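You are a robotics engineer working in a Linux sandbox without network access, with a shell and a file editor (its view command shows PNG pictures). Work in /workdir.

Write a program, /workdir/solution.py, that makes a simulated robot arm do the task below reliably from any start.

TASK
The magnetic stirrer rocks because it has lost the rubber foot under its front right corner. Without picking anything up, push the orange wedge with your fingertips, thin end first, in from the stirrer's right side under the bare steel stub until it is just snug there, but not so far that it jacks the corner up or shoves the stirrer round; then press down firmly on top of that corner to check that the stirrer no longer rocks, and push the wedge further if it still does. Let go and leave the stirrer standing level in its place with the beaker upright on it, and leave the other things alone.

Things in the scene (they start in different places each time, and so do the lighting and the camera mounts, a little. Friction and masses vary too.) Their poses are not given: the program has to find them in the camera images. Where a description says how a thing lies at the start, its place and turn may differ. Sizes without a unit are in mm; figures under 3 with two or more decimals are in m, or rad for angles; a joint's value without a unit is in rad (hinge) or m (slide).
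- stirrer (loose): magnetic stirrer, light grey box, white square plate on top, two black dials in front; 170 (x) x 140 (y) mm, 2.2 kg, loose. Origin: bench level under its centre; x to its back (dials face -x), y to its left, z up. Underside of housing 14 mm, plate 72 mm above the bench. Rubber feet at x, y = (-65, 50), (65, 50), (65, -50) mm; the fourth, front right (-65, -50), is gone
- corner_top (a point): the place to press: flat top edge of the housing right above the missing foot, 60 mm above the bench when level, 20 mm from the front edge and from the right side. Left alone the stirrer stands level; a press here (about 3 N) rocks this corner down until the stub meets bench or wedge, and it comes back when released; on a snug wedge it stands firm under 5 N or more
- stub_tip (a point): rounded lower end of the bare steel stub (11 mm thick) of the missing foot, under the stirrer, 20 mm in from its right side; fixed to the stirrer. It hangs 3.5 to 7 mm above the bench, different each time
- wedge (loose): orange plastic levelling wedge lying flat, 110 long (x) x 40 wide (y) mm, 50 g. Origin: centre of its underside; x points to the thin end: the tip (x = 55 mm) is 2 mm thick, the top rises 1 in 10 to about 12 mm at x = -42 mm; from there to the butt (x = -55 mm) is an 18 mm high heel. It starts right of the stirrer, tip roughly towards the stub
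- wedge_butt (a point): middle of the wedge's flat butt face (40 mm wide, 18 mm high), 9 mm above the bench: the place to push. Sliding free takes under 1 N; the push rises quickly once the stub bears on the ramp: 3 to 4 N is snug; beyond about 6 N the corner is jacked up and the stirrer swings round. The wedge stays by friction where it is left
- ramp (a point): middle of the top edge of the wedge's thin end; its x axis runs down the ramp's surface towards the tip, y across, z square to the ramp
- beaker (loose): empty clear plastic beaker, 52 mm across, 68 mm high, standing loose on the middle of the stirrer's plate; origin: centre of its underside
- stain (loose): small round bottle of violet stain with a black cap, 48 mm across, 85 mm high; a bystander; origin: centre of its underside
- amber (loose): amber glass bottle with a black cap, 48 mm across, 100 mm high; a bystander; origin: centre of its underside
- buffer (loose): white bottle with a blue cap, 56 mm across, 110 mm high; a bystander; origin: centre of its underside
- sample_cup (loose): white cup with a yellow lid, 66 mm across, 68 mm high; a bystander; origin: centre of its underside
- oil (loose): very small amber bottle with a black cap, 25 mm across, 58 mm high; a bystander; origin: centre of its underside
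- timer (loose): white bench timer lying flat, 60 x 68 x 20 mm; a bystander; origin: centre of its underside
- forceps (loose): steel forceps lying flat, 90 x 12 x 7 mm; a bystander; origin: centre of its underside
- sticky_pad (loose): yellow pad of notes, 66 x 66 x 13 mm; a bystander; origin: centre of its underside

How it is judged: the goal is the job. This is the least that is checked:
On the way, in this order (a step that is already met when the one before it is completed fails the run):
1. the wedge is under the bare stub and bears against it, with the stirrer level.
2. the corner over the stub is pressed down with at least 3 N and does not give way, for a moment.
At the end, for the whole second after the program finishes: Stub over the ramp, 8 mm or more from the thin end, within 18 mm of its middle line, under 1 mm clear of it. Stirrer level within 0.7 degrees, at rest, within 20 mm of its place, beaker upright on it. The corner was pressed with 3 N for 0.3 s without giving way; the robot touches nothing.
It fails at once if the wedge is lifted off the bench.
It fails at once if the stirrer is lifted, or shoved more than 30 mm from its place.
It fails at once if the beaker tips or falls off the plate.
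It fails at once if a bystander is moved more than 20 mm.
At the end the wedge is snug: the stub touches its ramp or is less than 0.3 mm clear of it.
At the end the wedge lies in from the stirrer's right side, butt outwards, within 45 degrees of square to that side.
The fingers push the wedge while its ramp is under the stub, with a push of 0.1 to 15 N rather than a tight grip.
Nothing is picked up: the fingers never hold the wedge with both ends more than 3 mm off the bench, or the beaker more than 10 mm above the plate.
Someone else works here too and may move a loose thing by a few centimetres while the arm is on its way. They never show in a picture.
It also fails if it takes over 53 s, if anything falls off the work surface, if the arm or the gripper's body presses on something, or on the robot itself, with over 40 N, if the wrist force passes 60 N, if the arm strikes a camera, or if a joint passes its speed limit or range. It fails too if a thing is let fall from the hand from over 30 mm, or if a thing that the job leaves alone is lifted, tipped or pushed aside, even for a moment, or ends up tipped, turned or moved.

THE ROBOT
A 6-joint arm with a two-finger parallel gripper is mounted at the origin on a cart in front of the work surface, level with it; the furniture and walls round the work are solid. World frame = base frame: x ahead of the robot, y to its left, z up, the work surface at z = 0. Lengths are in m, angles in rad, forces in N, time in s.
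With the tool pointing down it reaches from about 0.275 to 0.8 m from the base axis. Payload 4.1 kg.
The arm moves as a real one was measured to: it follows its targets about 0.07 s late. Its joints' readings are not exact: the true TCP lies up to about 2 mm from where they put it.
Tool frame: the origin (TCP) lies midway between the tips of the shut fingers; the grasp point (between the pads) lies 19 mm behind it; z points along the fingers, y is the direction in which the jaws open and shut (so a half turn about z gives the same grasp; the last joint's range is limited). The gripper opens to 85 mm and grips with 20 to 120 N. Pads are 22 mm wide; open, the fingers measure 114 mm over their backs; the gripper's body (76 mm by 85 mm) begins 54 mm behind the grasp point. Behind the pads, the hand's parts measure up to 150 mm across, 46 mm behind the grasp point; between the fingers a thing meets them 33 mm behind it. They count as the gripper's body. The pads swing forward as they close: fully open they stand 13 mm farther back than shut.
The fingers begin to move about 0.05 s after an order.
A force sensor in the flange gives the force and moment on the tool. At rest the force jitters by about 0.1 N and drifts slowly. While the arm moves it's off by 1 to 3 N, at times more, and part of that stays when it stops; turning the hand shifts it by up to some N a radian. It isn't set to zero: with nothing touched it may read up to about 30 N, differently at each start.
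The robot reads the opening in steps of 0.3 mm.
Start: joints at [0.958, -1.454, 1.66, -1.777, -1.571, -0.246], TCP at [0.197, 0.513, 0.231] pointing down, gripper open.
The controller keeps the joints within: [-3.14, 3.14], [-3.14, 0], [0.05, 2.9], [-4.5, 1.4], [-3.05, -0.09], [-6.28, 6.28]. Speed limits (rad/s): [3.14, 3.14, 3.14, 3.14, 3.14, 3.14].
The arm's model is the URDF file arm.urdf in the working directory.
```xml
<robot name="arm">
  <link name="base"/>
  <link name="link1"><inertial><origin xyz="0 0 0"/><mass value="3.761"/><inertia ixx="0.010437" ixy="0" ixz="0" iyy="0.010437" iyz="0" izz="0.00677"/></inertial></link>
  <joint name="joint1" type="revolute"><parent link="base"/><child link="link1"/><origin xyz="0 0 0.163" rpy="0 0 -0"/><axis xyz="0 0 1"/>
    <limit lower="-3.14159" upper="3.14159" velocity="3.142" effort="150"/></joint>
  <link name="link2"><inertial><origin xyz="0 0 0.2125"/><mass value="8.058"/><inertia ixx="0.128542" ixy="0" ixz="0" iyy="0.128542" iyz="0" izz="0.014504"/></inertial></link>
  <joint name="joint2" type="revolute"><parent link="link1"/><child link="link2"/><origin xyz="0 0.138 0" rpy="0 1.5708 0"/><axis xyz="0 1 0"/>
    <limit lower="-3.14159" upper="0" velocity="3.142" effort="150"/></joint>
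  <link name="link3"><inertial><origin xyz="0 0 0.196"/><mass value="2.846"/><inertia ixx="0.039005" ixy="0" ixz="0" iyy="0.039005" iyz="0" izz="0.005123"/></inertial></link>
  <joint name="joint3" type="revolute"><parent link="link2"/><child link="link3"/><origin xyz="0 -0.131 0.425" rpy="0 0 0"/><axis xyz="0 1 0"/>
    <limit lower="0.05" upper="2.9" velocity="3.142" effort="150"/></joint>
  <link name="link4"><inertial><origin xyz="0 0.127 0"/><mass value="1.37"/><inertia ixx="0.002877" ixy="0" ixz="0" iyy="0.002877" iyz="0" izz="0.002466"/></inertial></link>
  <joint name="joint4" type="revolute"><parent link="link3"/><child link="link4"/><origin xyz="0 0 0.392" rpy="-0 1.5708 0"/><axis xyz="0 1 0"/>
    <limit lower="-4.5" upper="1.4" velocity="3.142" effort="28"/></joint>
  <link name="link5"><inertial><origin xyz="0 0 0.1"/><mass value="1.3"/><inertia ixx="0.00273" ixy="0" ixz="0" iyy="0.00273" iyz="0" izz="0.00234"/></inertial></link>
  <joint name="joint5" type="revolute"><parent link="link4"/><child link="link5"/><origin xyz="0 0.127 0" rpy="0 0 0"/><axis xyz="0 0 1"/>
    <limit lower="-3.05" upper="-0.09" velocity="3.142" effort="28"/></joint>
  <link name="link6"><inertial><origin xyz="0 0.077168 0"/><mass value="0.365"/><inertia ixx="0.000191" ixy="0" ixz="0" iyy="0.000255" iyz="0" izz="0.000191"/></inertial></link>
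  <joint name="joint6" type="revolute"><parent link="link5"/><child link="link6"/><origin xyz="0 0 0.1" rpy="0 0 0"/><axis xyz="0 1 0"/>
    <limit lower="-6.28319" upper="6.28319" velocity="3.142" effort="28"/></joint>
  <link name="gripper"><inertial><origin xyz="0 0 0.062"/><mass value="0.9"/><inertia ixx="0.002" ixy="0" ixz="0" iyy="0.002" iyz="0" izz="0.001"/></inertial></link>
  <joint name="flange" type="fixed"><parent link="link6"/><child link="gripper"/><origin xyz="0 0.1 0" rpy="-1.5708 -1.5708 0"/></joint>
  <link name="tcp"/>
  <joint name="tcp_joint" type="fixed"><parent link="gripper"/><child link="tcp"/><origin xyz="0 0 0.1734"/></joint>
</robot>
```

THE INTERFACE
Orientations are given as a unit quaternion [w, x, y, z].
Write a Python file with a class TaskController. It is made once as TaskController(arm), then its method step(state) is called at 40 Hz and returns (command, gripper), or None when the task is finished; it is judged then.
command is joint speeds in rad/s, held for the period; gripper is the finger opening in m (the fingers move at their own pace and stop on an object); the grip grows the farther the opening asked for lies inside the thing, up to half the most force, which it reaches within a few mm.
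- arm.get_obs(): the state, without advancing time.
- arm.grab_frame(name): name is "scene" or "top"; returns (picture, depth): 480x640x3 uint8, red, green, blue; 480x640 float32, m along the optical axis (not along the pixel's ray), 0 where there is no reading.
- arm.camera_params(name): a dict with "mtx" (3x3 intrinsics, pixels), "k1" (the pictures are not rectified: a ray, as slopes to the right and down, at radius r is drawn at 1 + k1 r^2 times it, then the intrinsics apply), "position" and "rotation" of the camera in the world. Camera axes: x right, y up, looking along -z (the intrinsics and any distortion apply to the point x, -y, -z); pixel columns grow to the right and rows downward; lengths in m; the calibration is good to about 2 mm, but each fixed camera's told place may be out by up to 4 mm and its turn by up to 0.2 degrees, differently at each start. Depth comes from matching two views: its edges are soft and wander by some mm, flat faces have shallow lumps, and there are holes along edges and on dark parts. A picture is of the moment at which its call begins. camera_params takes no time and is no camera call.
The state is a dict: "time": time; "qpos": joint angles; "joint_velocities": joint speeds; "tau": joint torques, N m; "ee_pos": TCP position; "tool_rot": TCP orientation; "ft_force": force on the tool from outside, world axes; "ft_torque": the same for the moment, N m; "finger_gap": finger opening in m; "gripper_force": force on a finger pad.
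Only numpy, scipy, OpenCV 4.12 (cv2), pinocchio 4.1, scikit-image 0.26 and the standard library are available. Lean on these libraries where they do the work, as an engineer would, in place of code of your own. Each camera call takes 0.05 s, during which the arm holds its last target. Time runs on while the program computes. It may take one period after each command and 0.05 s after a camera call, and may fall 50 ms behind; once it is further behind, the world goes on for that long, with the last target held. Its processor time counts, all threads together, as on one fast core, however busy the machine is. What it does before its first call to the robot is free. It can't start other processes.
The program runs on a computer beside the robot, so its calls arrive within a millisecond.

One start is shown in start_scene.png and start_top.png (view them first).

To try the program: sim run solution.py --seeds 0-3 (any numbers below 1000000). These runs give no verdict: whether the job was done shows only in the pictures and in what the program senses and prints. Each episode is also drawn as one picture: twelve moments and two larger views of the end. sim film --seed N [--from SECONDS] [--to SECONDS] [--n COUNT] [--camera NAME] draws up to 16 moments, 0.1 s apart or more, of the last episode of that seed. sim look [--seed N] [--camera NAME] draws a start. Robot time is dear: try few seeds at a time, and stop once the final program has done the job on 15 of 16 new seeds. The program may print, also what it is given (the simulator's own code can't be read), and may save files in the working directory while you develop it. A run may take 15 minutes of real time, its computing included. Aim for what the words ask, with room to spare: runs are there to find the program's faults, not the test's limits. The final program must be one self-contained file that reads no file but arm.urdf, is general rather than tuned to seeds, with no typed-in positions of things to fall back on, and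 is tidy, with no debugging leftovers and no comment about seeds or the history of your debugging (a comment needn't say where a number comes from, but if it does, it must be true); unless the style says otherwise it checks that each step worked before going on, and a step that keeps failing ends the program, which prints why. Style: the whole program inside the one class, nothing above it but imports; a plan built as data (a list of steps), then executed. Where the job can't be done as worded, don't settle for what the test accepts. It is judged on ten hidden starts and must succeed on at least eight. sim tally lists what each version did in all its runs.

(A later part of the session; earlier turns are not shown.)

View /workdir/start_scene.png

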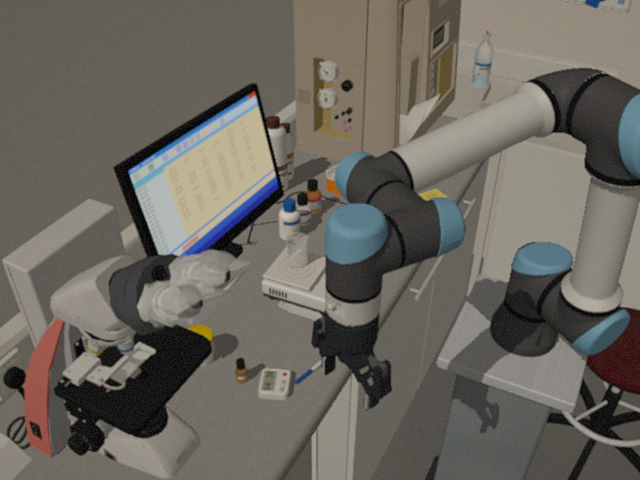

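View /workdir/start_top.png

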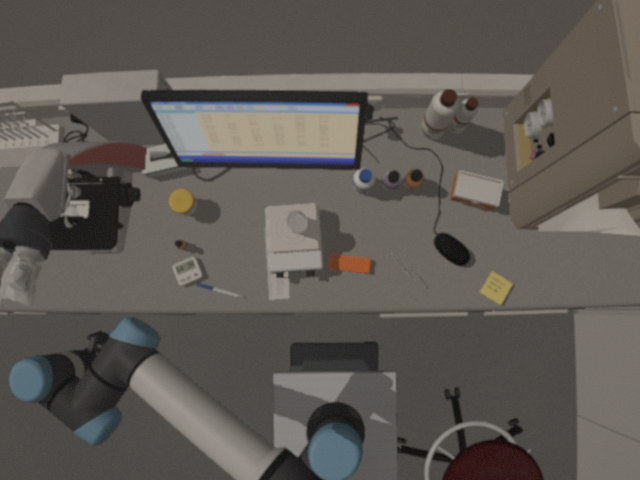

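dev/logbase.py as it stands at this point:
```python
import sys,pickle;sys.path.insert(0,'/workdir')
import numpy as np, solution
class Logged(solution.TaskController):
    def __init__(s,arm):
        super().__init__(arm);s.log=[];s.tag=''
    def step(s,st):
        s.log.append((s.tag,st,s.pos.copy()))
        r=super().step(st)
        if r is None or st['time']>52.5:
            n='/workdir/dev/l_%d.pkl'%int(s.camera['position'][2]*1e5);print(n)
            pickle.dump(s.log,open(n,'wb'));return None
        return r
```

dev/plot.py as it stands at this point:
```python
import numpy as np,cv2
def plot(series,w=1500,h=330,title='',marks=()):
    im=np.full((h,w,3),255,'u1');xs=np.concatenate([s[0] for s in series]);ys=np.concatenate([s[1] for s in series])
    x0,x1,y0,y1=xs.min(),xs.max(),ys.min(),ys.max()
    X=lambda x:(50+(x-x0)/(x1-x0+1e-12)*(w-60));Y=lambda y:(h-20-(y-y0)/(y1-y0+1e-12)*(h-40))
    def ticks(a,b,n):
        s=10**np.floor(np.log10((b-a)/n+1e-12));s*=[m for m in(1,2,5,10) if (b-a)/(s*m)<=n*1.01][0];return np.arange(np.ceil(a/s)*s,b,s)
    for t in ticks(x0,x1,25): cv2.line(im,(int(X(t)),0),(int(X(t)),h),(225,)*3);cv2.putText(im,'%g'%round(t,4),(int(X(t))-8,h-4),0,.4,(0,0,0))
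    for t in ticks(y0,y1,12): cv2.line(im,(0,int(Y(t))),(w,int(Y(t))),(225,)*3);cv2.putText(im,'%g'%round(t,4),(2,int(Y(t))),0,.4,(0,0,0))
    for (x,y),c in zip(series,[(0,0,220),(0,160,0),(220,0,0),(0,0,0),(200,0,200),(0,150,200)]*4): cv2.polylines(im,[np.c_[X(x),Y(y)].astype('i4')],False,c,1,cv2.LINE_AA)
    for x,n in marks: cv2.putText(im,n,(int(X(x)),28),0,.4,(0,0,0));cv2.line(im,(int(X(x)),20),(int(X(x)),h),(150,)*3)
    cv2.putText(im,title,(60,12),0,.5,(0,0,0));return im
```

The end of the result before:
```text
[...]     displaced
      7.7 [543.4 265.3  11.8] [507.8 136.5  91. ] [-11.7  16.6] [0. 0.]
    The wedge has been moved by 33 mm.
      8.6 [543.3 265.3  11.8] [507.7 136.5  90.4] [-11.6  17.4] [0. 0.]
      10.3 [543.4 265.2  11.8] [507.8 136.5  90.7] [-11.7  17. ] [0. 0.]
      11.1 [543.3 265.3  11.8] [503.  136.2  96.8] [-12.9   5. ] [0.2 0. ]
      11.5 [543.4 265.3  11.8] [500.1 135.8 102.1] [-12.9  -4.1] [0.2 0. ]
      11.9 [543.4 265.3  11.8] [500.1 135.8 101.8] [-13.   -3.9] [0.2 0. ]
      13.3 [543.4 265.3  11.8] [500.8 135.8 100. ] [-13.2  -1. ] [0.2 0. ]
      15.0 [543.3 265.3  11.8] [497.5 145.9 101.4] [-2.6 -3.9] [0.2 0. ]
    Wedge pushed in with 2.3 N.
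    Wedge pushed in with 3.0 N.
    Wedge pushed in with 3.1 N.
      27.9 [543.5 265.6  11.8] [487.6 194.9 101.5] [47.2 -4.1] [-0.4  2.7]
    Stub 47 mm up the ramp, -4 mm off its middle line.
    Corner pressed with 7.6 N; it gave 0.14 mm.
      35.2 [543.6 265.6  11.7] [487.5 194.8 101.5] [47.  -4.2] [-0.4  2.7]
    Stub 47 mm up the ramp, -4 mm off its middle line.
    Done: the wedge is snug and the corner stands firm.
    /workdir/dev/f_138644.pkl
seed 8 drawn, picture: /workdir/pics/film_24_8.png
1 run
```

```bash
cd /workdir; sim run solution.py --seeds 100-107
```

```text
seed 100: ran (29.13 s, 0.06 s of it while the program computed)
  peaks (forces smoothed over 0.04 s; joint_speed as a share of its limit): {'wrist_N': 8.88, 'joint_speed': 0.7}
  printed:
    Wedge pushed in with 3.1 N.
    Stub 48 mm up the ramp, -3 mm off its middle line.
    Corner pressed with 7.4 N; it gave 0.14 mm.
    Stub 48 mm up the ramp, -3 mm off its middle line.
    Done: the wedge is snug and the corner stands firm.
seed 101: ran (25.87 s, 0.05 s of it while the program computed)
  peaks (forces smoothed over 0.04 s; joint_speed as a share of its limit): {'wrist_N': 9.5, 'joint_speed': 0.69}
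  printed:
    Wedge pushed in with 3.1 N.
    Stub 26 mm up the ramp, -0 mm off its middle line.
    Corner pressed with 8.5 N; it gave 0.17 mm.
    Stub 26 mm up the ramp, -1 mm off its middle line.
    Done: the wedge is snug and the corner stands firm.
seed 102: ran (28.92 s)
  peaks (forces smoothed over 0.04 s; joint_speed as a share of its limit): {'wrist_N': 7.95, 'joint_speed': 0.69}
  printed:
    Wedge pushed in with 2.4 N.
    Wedge pushed in with 3.1 N.
    Stub 39 mm up the ramp, -0 mm off its middle line.
    Corner pressed with 7.1 N; it gave 0.15 mm.
    Stub 39 mm up the ramp, 1 mm off its middle line.
    Done: the wedge is snug and the corner stands firm.
seed 103: ran (27.95 s)
  peaks (forces smoothed over 0.04 s; joint_speed as a share of its limit): {'wrist_N': 9.13, 'joint_speed': 0.7}
  printed:
    Wedge pushed in with 3.0 N.
    Stub 44 mm up the ramp, -2 mm off its middle line.
    Corner pressed with 7.3 N; it gave 0.16 mm.
    Stub 44 mm up the ramp, -2 mm off its middle line.
    Done: the wedge is snug and the corner stands firm.
seed 104: ran (25.3 s)
  peaks (forces smoothed over 0.04 s; joint_speed as a share of its limit): {'wrist_N': 8.57, 'joint_speed': 0.76}
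  printed:
    Wedge pushed in with 3.4 N.
    Stub 28 mm up the ramp, 4 mm off its middle line.
    Corner pressed with 7.7 N; it gave 0.15 mm.
    Stub 29 mm up the ramp, 4 mm off its middle line.
    Done: the wedge is snug and the corner stands firm.
seed 105: ran (26.65 s)
  peaks (forces smoothed over 0.04 s; joint_speed as a share of its limit): {'wrist_N': 7.24, 'joint_speed': 0.72}
  printed:
    Wedge pushed in with 3.0 N.
    Wedge pushed in with 3.3 N.
    Stub 31 mm up the ramp, 5 mm off its middle line.
    Corner pressed with 6.9 N; it gave 0.18 mm.
    Stub 31 mm up the ramp, 5 mm off its middle line.
    Done: the wedge is snug and the corner stands firm.
seed 106: ran (28.95 s)
  peaks (forces smoothed over 0.04 s; joint_speed as a share of its limit): {'wrist_N': 8.64, 'joint_speed': 0.75}
  printed:
    Wedge pushed in with 3.2 N.
    Stub 49 mm up the ramp, -1 mm off its middle line.
    Corner pressed with 7.5 N; it gave 0.14 mm.
    Stub 49 mm up the ramp, -1 mm off its middle line.
    Done: the wedge is snug and the corner stands firm.
seed 107: ran (26.65 s, 0.05 s of it while the program computed)
  peaks (forces smoothed over 0.04 s; joint_speed as a share of its limit): {'wrist_N': 8.54, 'joint_speed': 0.74}
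  printed:
    Wedge pushed in with 3.2 N.
    Stub 32 mm up the ramp, -0 mm off its middle line.
    Corner pressed with 7.8 N; it gave 0.17 mm.
    Stub 32 mm up the ramp, -0 mm off its middle line.
    Done: the wedge is snug and the corner stands firm.
seed 100 drawn, picture: /workdir/pics/film_32_100.png
seed 101 drawn, picture: /workdir/pics/film_32_101.png
seed 102 drawn, picture: /workdir/pics/film_32_102.png
seed 103 drawn, picture: /workdir/pics/film_32_103.png
seed 104 drawn, picture: /workdir/pics/film_32_104.png
seed 105 drawn, picture: /workdir/pics/film_32_105.png
seed 106 drawn, picture: /workdir/pics/film_32_106.png
seed 107 drawn, picture: /workdir/pics/film_32_107.png
8 run
```

```bash
cd /workdir; sim run solution.py --seeds 108-115 | grep -v drawn; sim tally | tail -8; python3 - <<'E'
import cv2,glob,numpy as np
ims=[]
for s in range(100,116):
    im=cv2.imread(sorted(glob.glob(f'/workdir/pics/film_*_{s}.png'))[-1])
    c=cv2.resize(im[835:985,790:990],None,fx=2,fy=2,interpolation=cv2.INTER_CUBIC);cv2.putText(c,str(s),(5,20),0,.6,(0,255,255),2);ims.append(c)
cv2.imwrite('/workdir/dev/a.png',np.vstack([np.hstack(ims[i:i+4]) for i in range(0,16,4)]))
E
```

View /workdir/dev/a.png

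```text
seed 108: ran (25.87 s)
  peaks (forces smoothed over 0.04 s; joint_speed as a share of its limit): {'wrist_N': 8.37, 'joint_speed': 0.76}
  printed:
    Wedge pushed in with 3.1 N.
    Stub 23 mm up the ramp, -3 mm off its middle line.
    Corner pressed with 7.6 N; it gave 0.17 mm.
    Stub 23 mm up the ramp, -3 mm off its middle line.
    Done: the wedge is snug and the corner stands firm.
seed 109: ran (28.72 s)
  peaks (forces smoothed over 0.04 s; joint_speed as a share of its limit): {'wrist_N': 8.53, 'joint_speed': 0.73}
  printed:
    Wedge pushed in with 3.1 N.
    Stub 35 mm up the ramp, -2 mm off its middle line.
    Corner pressed with 7.8 N; it gave 0.15 mm.
    Stub 35 mm up the ramp, -1 mm off its middle line.
    Done: the wedge is snug and the corner stands firm.
seed 110: ran (28.17 s)
  peaks (forces smoothed over 0.04 s; joint_speed as a share of its limit): {'wrist_N': 7.98, 'joint_speed': 0.73}
  printed:
    Wedge pushed in with 2.8 N.
    Wedge pushed in with 3.2 N.
    Stub 24 mm up the ramp, -0 mm off its middle line.
    Corner pressed with 7.7 N; it gave 0.17 mm.
    Stub 24 mm up the ramp, -0 mm off its middle line.
    Done: the wedge is snug and the corner stands firm.
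seed 111: ran (31.1 s)
  peaks (forces smoothed over 0.04 s; joint_speed as a share of its limit): {'wrist_N': 9.81, 'joint_speed': 0.72}
  printed:
    Wedge pushed in with 2.5 N.
    Wedge pushed in with 3.0 N.
    Stub 46 mm up the ramp, -4 mm off its middle line.
    Corner pressed with 8.1 N; it gave 0.15 mm.
    Stub 46 mm up the ramp, -5 mm off its middle line.
    Done: the wedge is snug and the corner stands firm.
seed 112: ran (27.65 s)
  peaks (forces smoothed over 0.04 s; joint_speed as a share of its limit): {'wrist_N': 7.6, 'joint_speed': 0.71}
  printed:
    Wedge pushed in with 2.1 N.
    Wedge pushed in with 3.4 N.
    Stub 30 mm up the ramp, -4 mm off its middle line.
    Corner pressed with 7.0 N; it gave 0.16 mm.
    Stub 30 mm up the ramp, -4 mm off its middle line.
    Done: the wedge is snug and the corner stands firm.
seed 113: ran (29.6 s)
  peaks (forces smoothed over 0.04 s; joint_speed as a share of its limit): {'wrist_N': 8.21, 'joint_speed': 0.67}
  printed:
    Wedge pushed in with 2.9 N.
    Wedge pushed in with 3.1 N.
    Stub 33 mm up the ramp, 1 mm off its middle line.
    Corner pressed with 7.3 N; it gave 0.16 mm.
    Stub 33 mm up the ramp, 1 mm off its middle line.
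    Done: the wedge is snug and the corner stands firm.
seed 114: ran (29.27 s)
  peaks (forces smoothed over 0.04 s; joint_speed as a share of its limit): {'wrist_N': 8.87, 'joint_speed': 0.71}
  printed:
    Wedge pushed in with 3.0 N.
    Wedge pushed in with 3.6 N.
    Stub 38 mm up the ramp, 0 mm off its middle line.
    Corner pressed with 7.7 N; it gave 0.15 mm.
    Stub 38 mm up the ramp, 0 mm off its middle line.
    Done: the wedge is snug and the corner stands firm.
seed 115: ran (26.72 s)
  peaks (forces smoothed over 0.04 s; joint_speed as a share of its limit): {'wrist_N': 8.8, 'joint_speed': 0.74}
  printed:
    Wedge pushed in with 3.1 N.
    Stub 29 mm up the ramp, 1 mm off its middle line.
    Corner pressed with 7.8 N; it gave 0.17 mm.
    Stub 29 mm up the ramp, 1 mm off its middle line.
    Done: the wedge is snug and the corner stands firm.
8 run
version 4, solution.py: 4 runs, on seeds 5-8; peak wrist force 9 N, highest fall 0 mm, largest shift of a thing to be left alone 1 mm
version 5, dev/exp3.py: 1 runs, on seeds 8; peak wrist force 1 N, highest fall 0 mm, largest shift of a thing to be left alone 0 mm
version 6, solution.py: 5 runs, on seeds 8-12; peak wrist force 9 N, highest fall 0 mm, largest shift of a thing to be left alone 4 mm
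version 7, dev/exp4.py: 1 runs, on seeds 12; peak wrist force 9 N, highest fall 0 mm, largest shift of a thing to be left alone 1 mm
version 8, dev/exp5.py: 2 runs, on seeds 13-14; peak wrist force 8 N, highest fall 0 mm, largest shift of a thing to be left alone 0 mm
version 9, dev/exp6.py: 1 runs, on seeds 10; peak wrist force 9 N, highest fall 0 mm, largest shift of a thing to be left alone 1 mm
version 10, dev/exp7.py: 1 runs, on seeds 8; peak wrist force 9 N, highest fall 0 mm, largest shift of a thing to be left alone 0 mm
version 11, solution.py as it stands: 16 runs, on seeds 100-115; peak wrist force 10 N, highest fall 0 mm, largest shift of a thing to be left alone 1 mm
```

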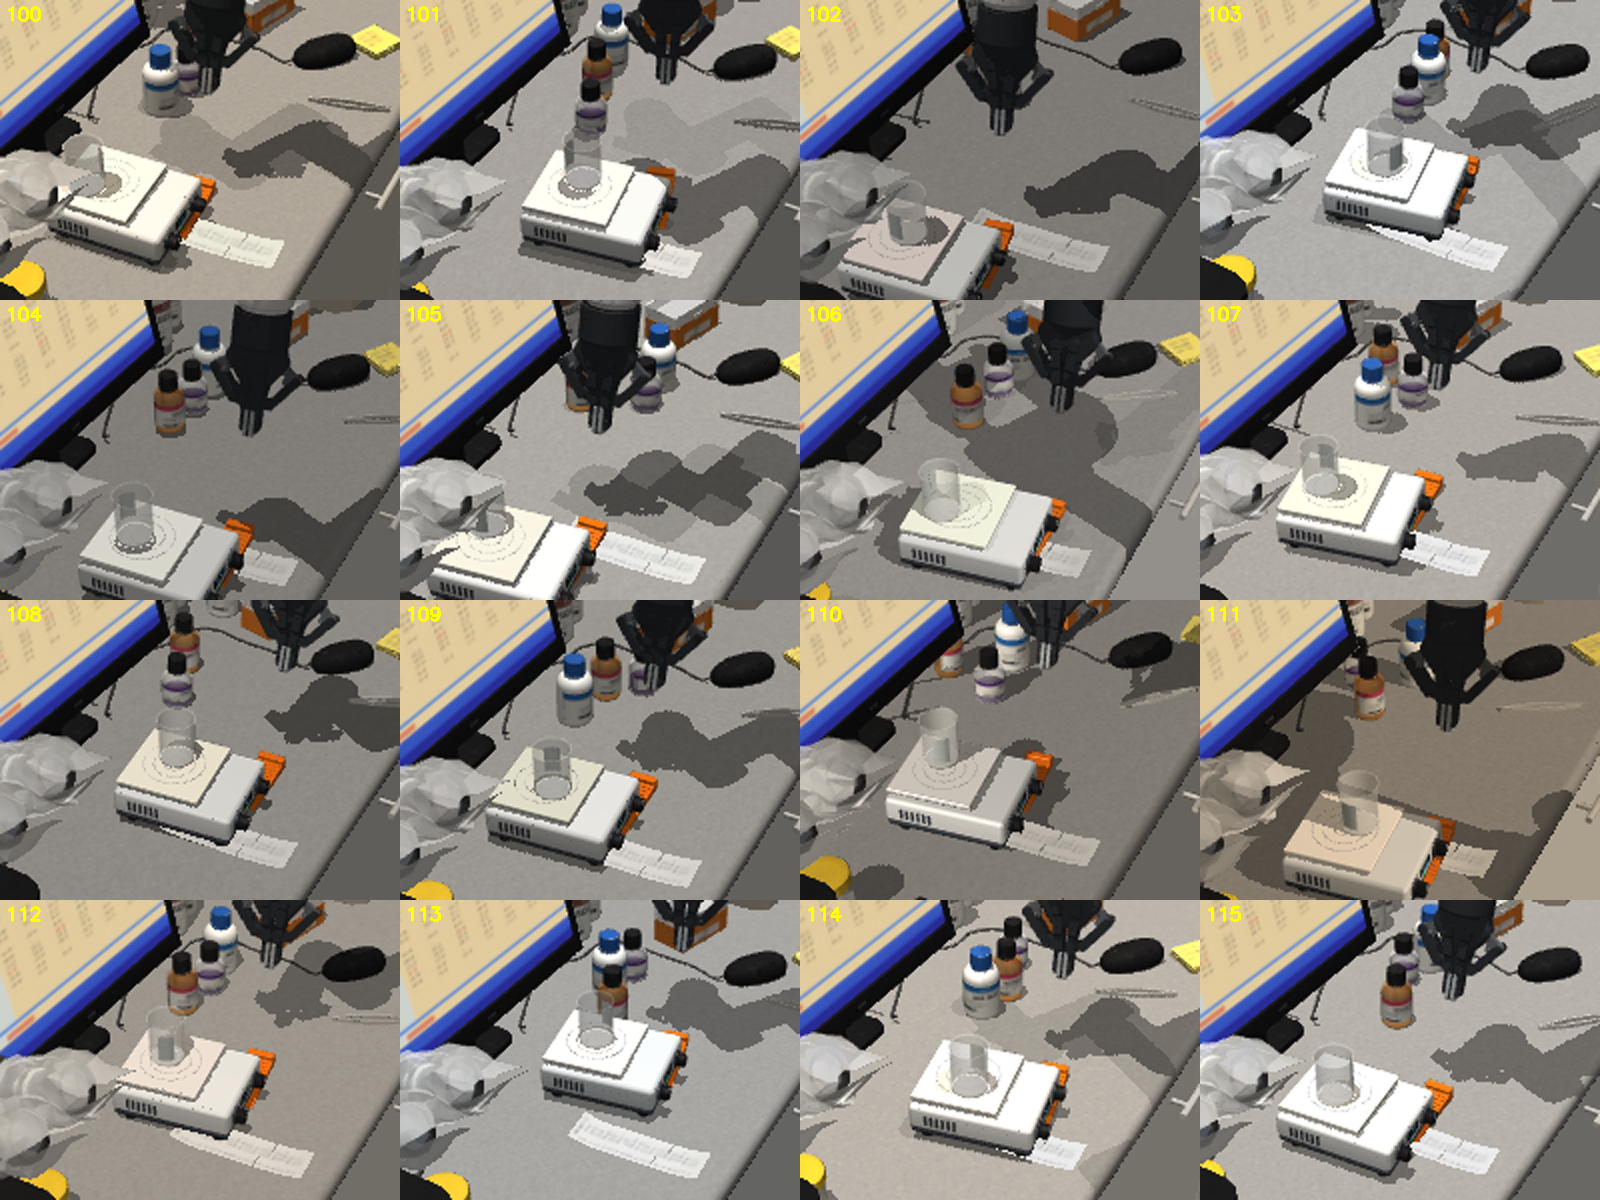

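```bash
cd /workdir; sim tally; for s in 9 11; do sim film --seed $s --camera top --n 16; done
```

```text
version 1, dev/grab.py: 4 runs, on seeds 0-3; peak wrist force 0 N, highest fall 0 mm, largest shift of a thing to be left alone 0 mm
version 2, dev/exp1.py: 3 runs, on seeds 0-2; peak wrist force 11 N, highest fall 0 mm, largest shift of a thing to be left alone 1 mm
version 3, dev/exp2.py: 2 runs, on seeds 3-4; peak wrist force 10 N, highest fall 0 mm, largest shift of a thing to be left alone 0 mm
version 4, solution.py: 4 runs, on seeds 5-8; peak wrist force 9 N, highest fall 0 mm, largest shift of a thing to be left alone 1 mm
version 5, dev/exp3.py: 1 runs, on seeds 8; peak wrist force 1 N, highest fall 0 mm, largest shift of a thing to be left alone 0 mm
version 6, solution.py: 5 runs, on seeds 8-12; peak wrist force 9 N, highest fall 0 mm, largest shift of a thing to be left alone 4 mm
version 7, dev/exp4.py: 1 runs, on seeds 12; peak wrist force 9 N, highest fall 0 mm, largest shift of a thing to be left alone 1 mm
version 8, dev/exp5.py: 2 runs, on seeds 13-14; peak wrist force 8 N, highest fall 0 mm, largest shift of a thing to be left alone 0 mm
version 9, dev/exp6.py: 1 runs, on seeds 10; peak wrist force 9 N, highest fall 0 mm, largest shift of a thing to be left alone 1 mm
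version 10, dev/exp7.py: 1 runs, on seeds 8; peak wrist force 9 N, highest fall 0 mm, largest shift of a thing to be left alone 0 mm
version 11, solution.py as it stands: 16 runs, on seeds 100-115; peak wrist force 10 N, highest fall 0 mm, largest shift of a thing to be left alone 1 mm
picture: /workdir/pics/part_0_9.png
picture: /workdir/pics/part_1_11.png
```

View /workdir/pics/part_1_11.png

```bash
cd /workdir; python3 - <<'E'
import cv2,numpy as np
out=[]
for n in('part_0_9','part_1_11'):
    im=cv2.imread(f'pics/{n}.png');print(im.shape);h,w=im.shape[0]//4,im.shape[1]//4
    T=[im[i*h:(i+1)*h,j*w:(j+1)*w] for i in range(4) for j in range(4)]
    c=lambda a:cv2.resize(a[int(h*.25):int(h*.7),int(w*.2):int(w*.85)],(780,405),interpolation=cv2.INTER_CUBIC)
    out.append(np.vstack([c(T[0]),c(T[-1]),c(np.clip(cv2.absdiff(T[0],T[-1]).astype(int)*5,0,255).astype('u1'))]))
cv2.imwrite('dev/a.png',np.hstack(out))
E
```

View /workdir/dev/a.png

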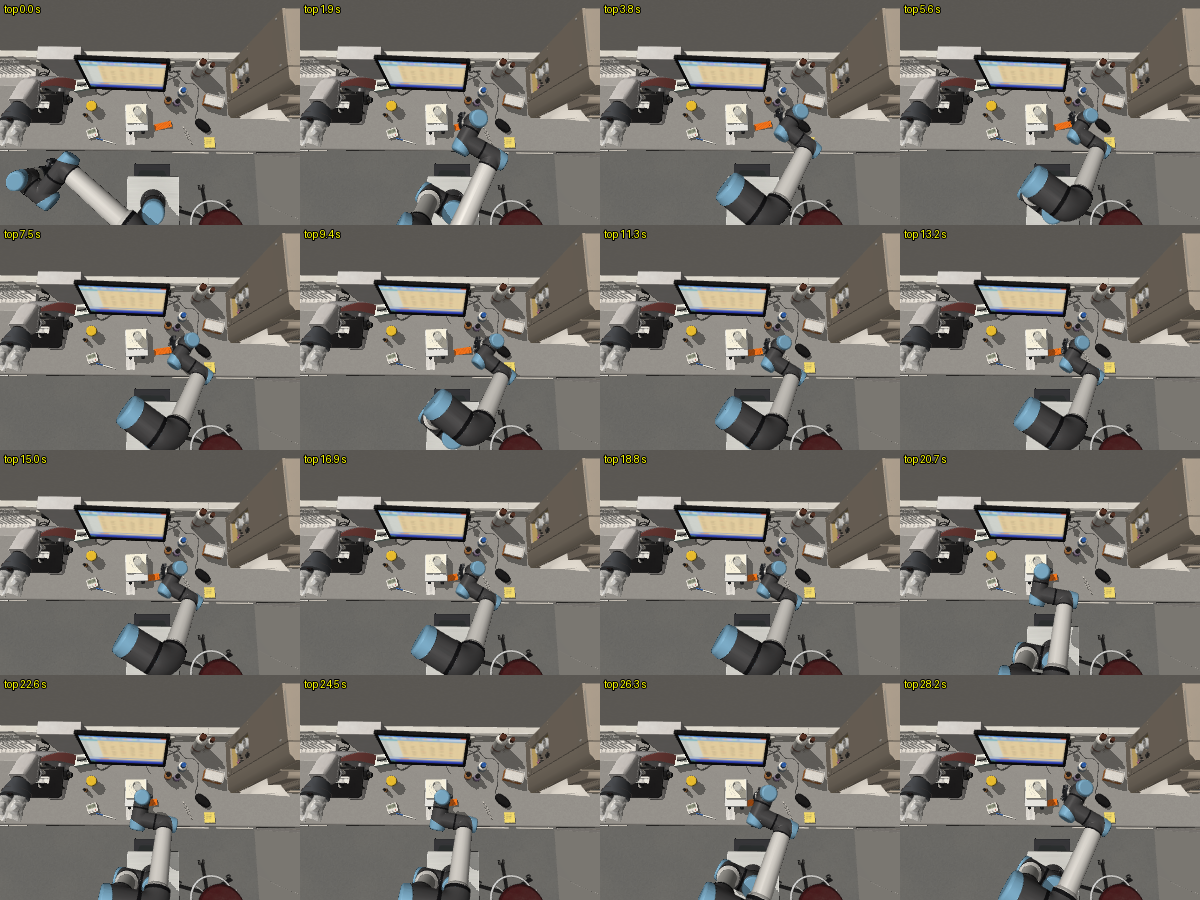

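```text
(900, 1200, 3)
(900, 1200, 3)
```

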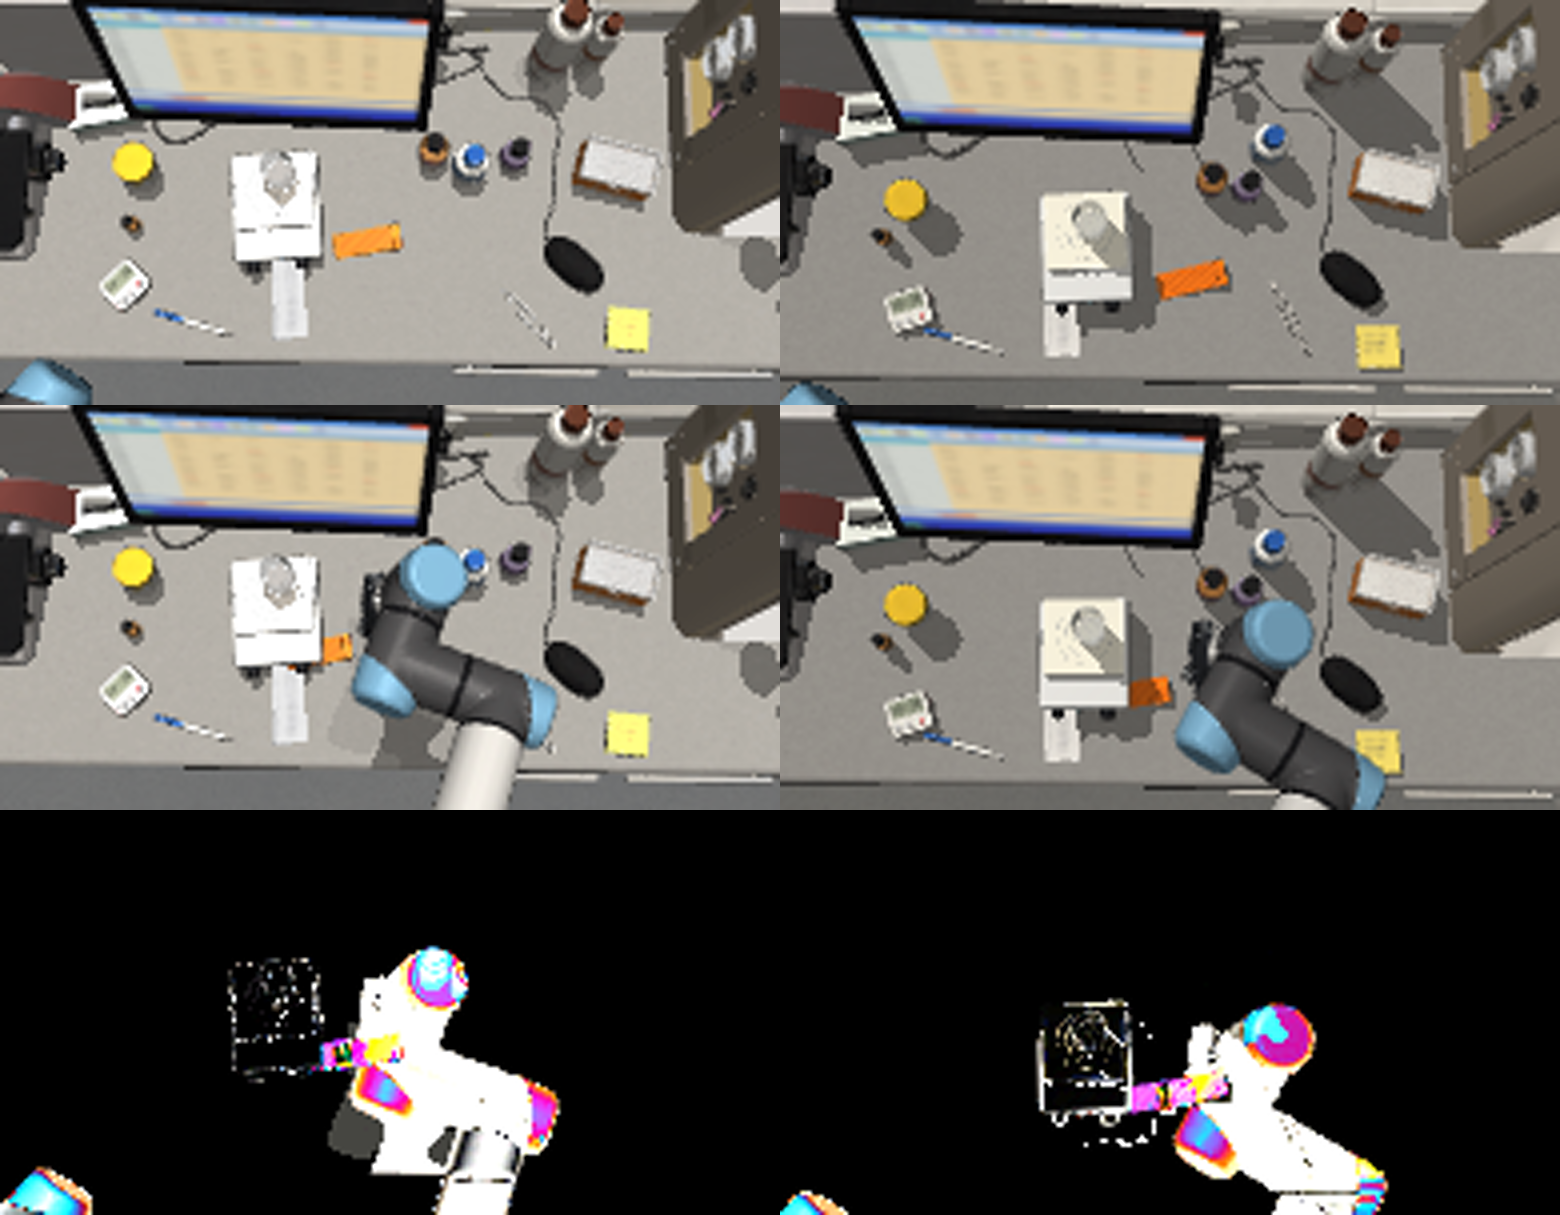

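```bash
cd /workdir; cat > dev/exp8.py <<'E'
import sys;sys.path.insert(0,'/workdir/dev')
from logbase import *
np.set_printoptions(precision=1,suppress=True,linewidth=200)
class TaskController(Logged):
    def _look(s,**k):
        super()._look(**k);S=[1e3,1e3,57.3]
        print(' ',round(s.state['time'],1),s.stirrer*S,s.wedge*S,np.array(s._stub_on_wedge())*1e3)
    def _push_snug(s):
        s.tag='push';yield from super()._push_snug();s.tag='w'
    def _press_corner(s):
        s.tag='_press_corner';yield from super()._press_corner();s.tag='w'
E
cat > dev/p3.py <<'E'
import sys,pickle;sys.path.insert(0,'dev')
from plot import *
ims=[]
for n in sys.argv[1:]:
    log=pickle.load(open(n,'rb'))
    tag=np.array([l[0] for l in log]);t=np.array([l[1]['time'] for l in log]);F=np.array([l[1]['ft_force'] for l in log]);F-=F[0]
    P=np.array([l[1]['ee_pos'] for l in log]);m=tag=='push'
    ims.append(plot([(t,F[:,i]) for i in range(3)],h=300))
    ims.append(plot([(P[m,1]*1e3,F[m,i]-F[m,i][:10].mean()) for i in range(3)],h=400))
cv2.imwrite('dev/a.png',np.vstack(ims))
E
sim run dev/exp8.py --seeds 11; python3 dev/p3.py $(ls -t dev/l_* | head -1); sim tally | tail -2
```

View /workdir/dev/a.png

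```text
seed 11: ran (25.9 s)
  peaks (forces smoothed over 0.04 s; joint_speed as a share of its limit): {'wrist_N': 7.84, 'joint_speed': 0.73}
  printed:
      0.1 [502.7 104.9   3.2] [458.9 -61.3 103.5] [-58.8  -8.4]
      3.6 [502.7 105.    3.2] [458.9 -61.3 103.4] [-58.9  -8.4]
      4.4 [502.7 105.    3.2] [458.9 -61.6 103.4] [-59.2  -8.3]
      6.2 [502.7 104.9   3.2] [455.9 -61.6 100. ] [-59.   -4.5]
      6.5 [502.7 104.8   3.1] [457.1 -61.2  98.6] [-58.8  -0.4]
      8.0 [502.7 105.    3.1] [457.  -61.   98.4] [-58.7  -0.1]
      11.2 [502.7 105.    3.3] [449.   -4.6  98.1] [-1.6  0.3]
    Wedge pushed in with 3.1 N.
      17.2 [503.  105.1   3.3] [445.5  19.   98.4] [22.3 -0.2]
    Stub 22 mm up the ramp, -0 mm off its middle line.
    Corner pressed with 7.0 N; it gave 0.15 mm.
      24.6 [502.9 105.1   3.3] [445.6  19.1  98.3] [22.4 -0.1]
    Stub 22 mm up the ramp, -0 mm off its middle line.
    Done: the wedge is snug and the corner stands firm.
    /workdir/dev/l_136676.pkl
seed 11 drawn, picture: /workdir/pics/film_41_11.png
1 run
version 11, solution.py as it stands: 16 runs, on seeds 100-115; peak wrist force 10 N, highest fall 0 mm, largest shift of a thing to be left alone 1 mm
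version 12, dev/exp8.py: 1 runs, on seeds 11; peak wrist force 8 N, highest fall 0 mm, largest shift of a thing to be left alone 1 mm
```

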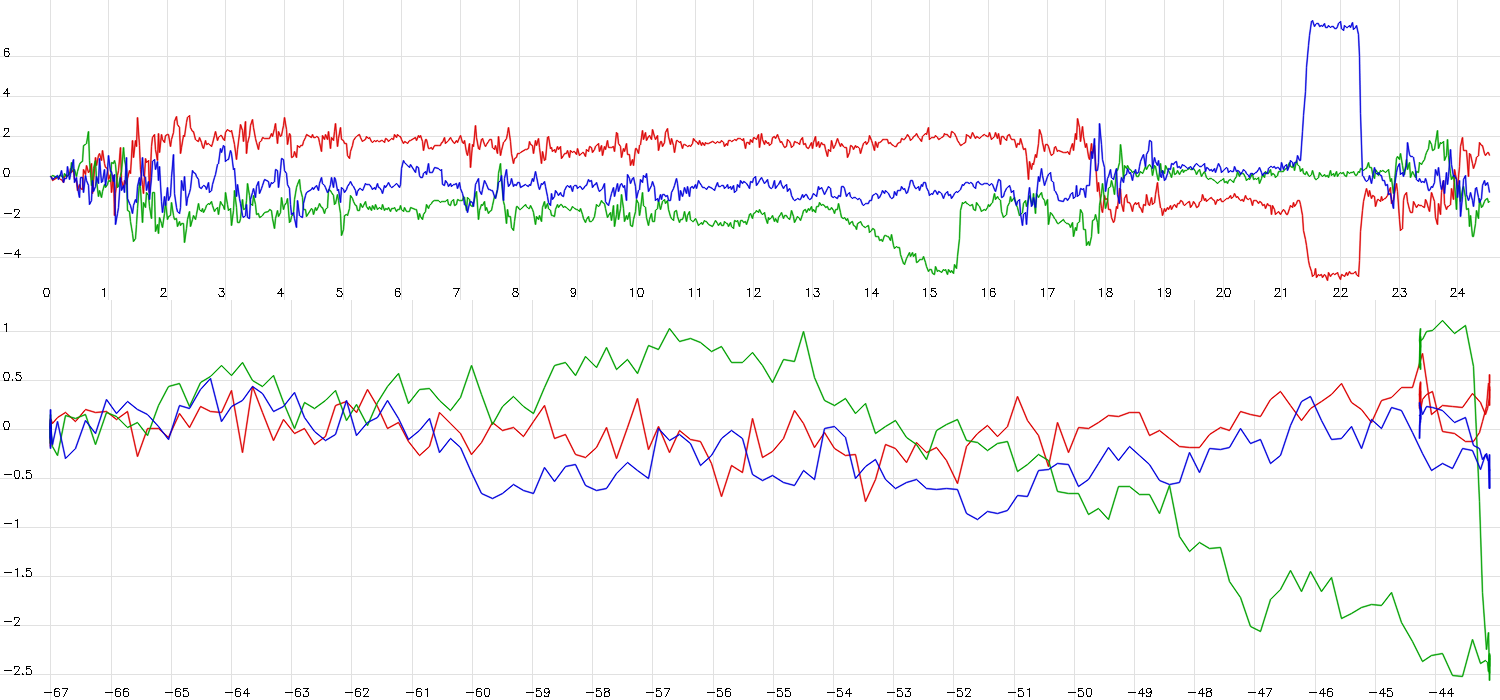

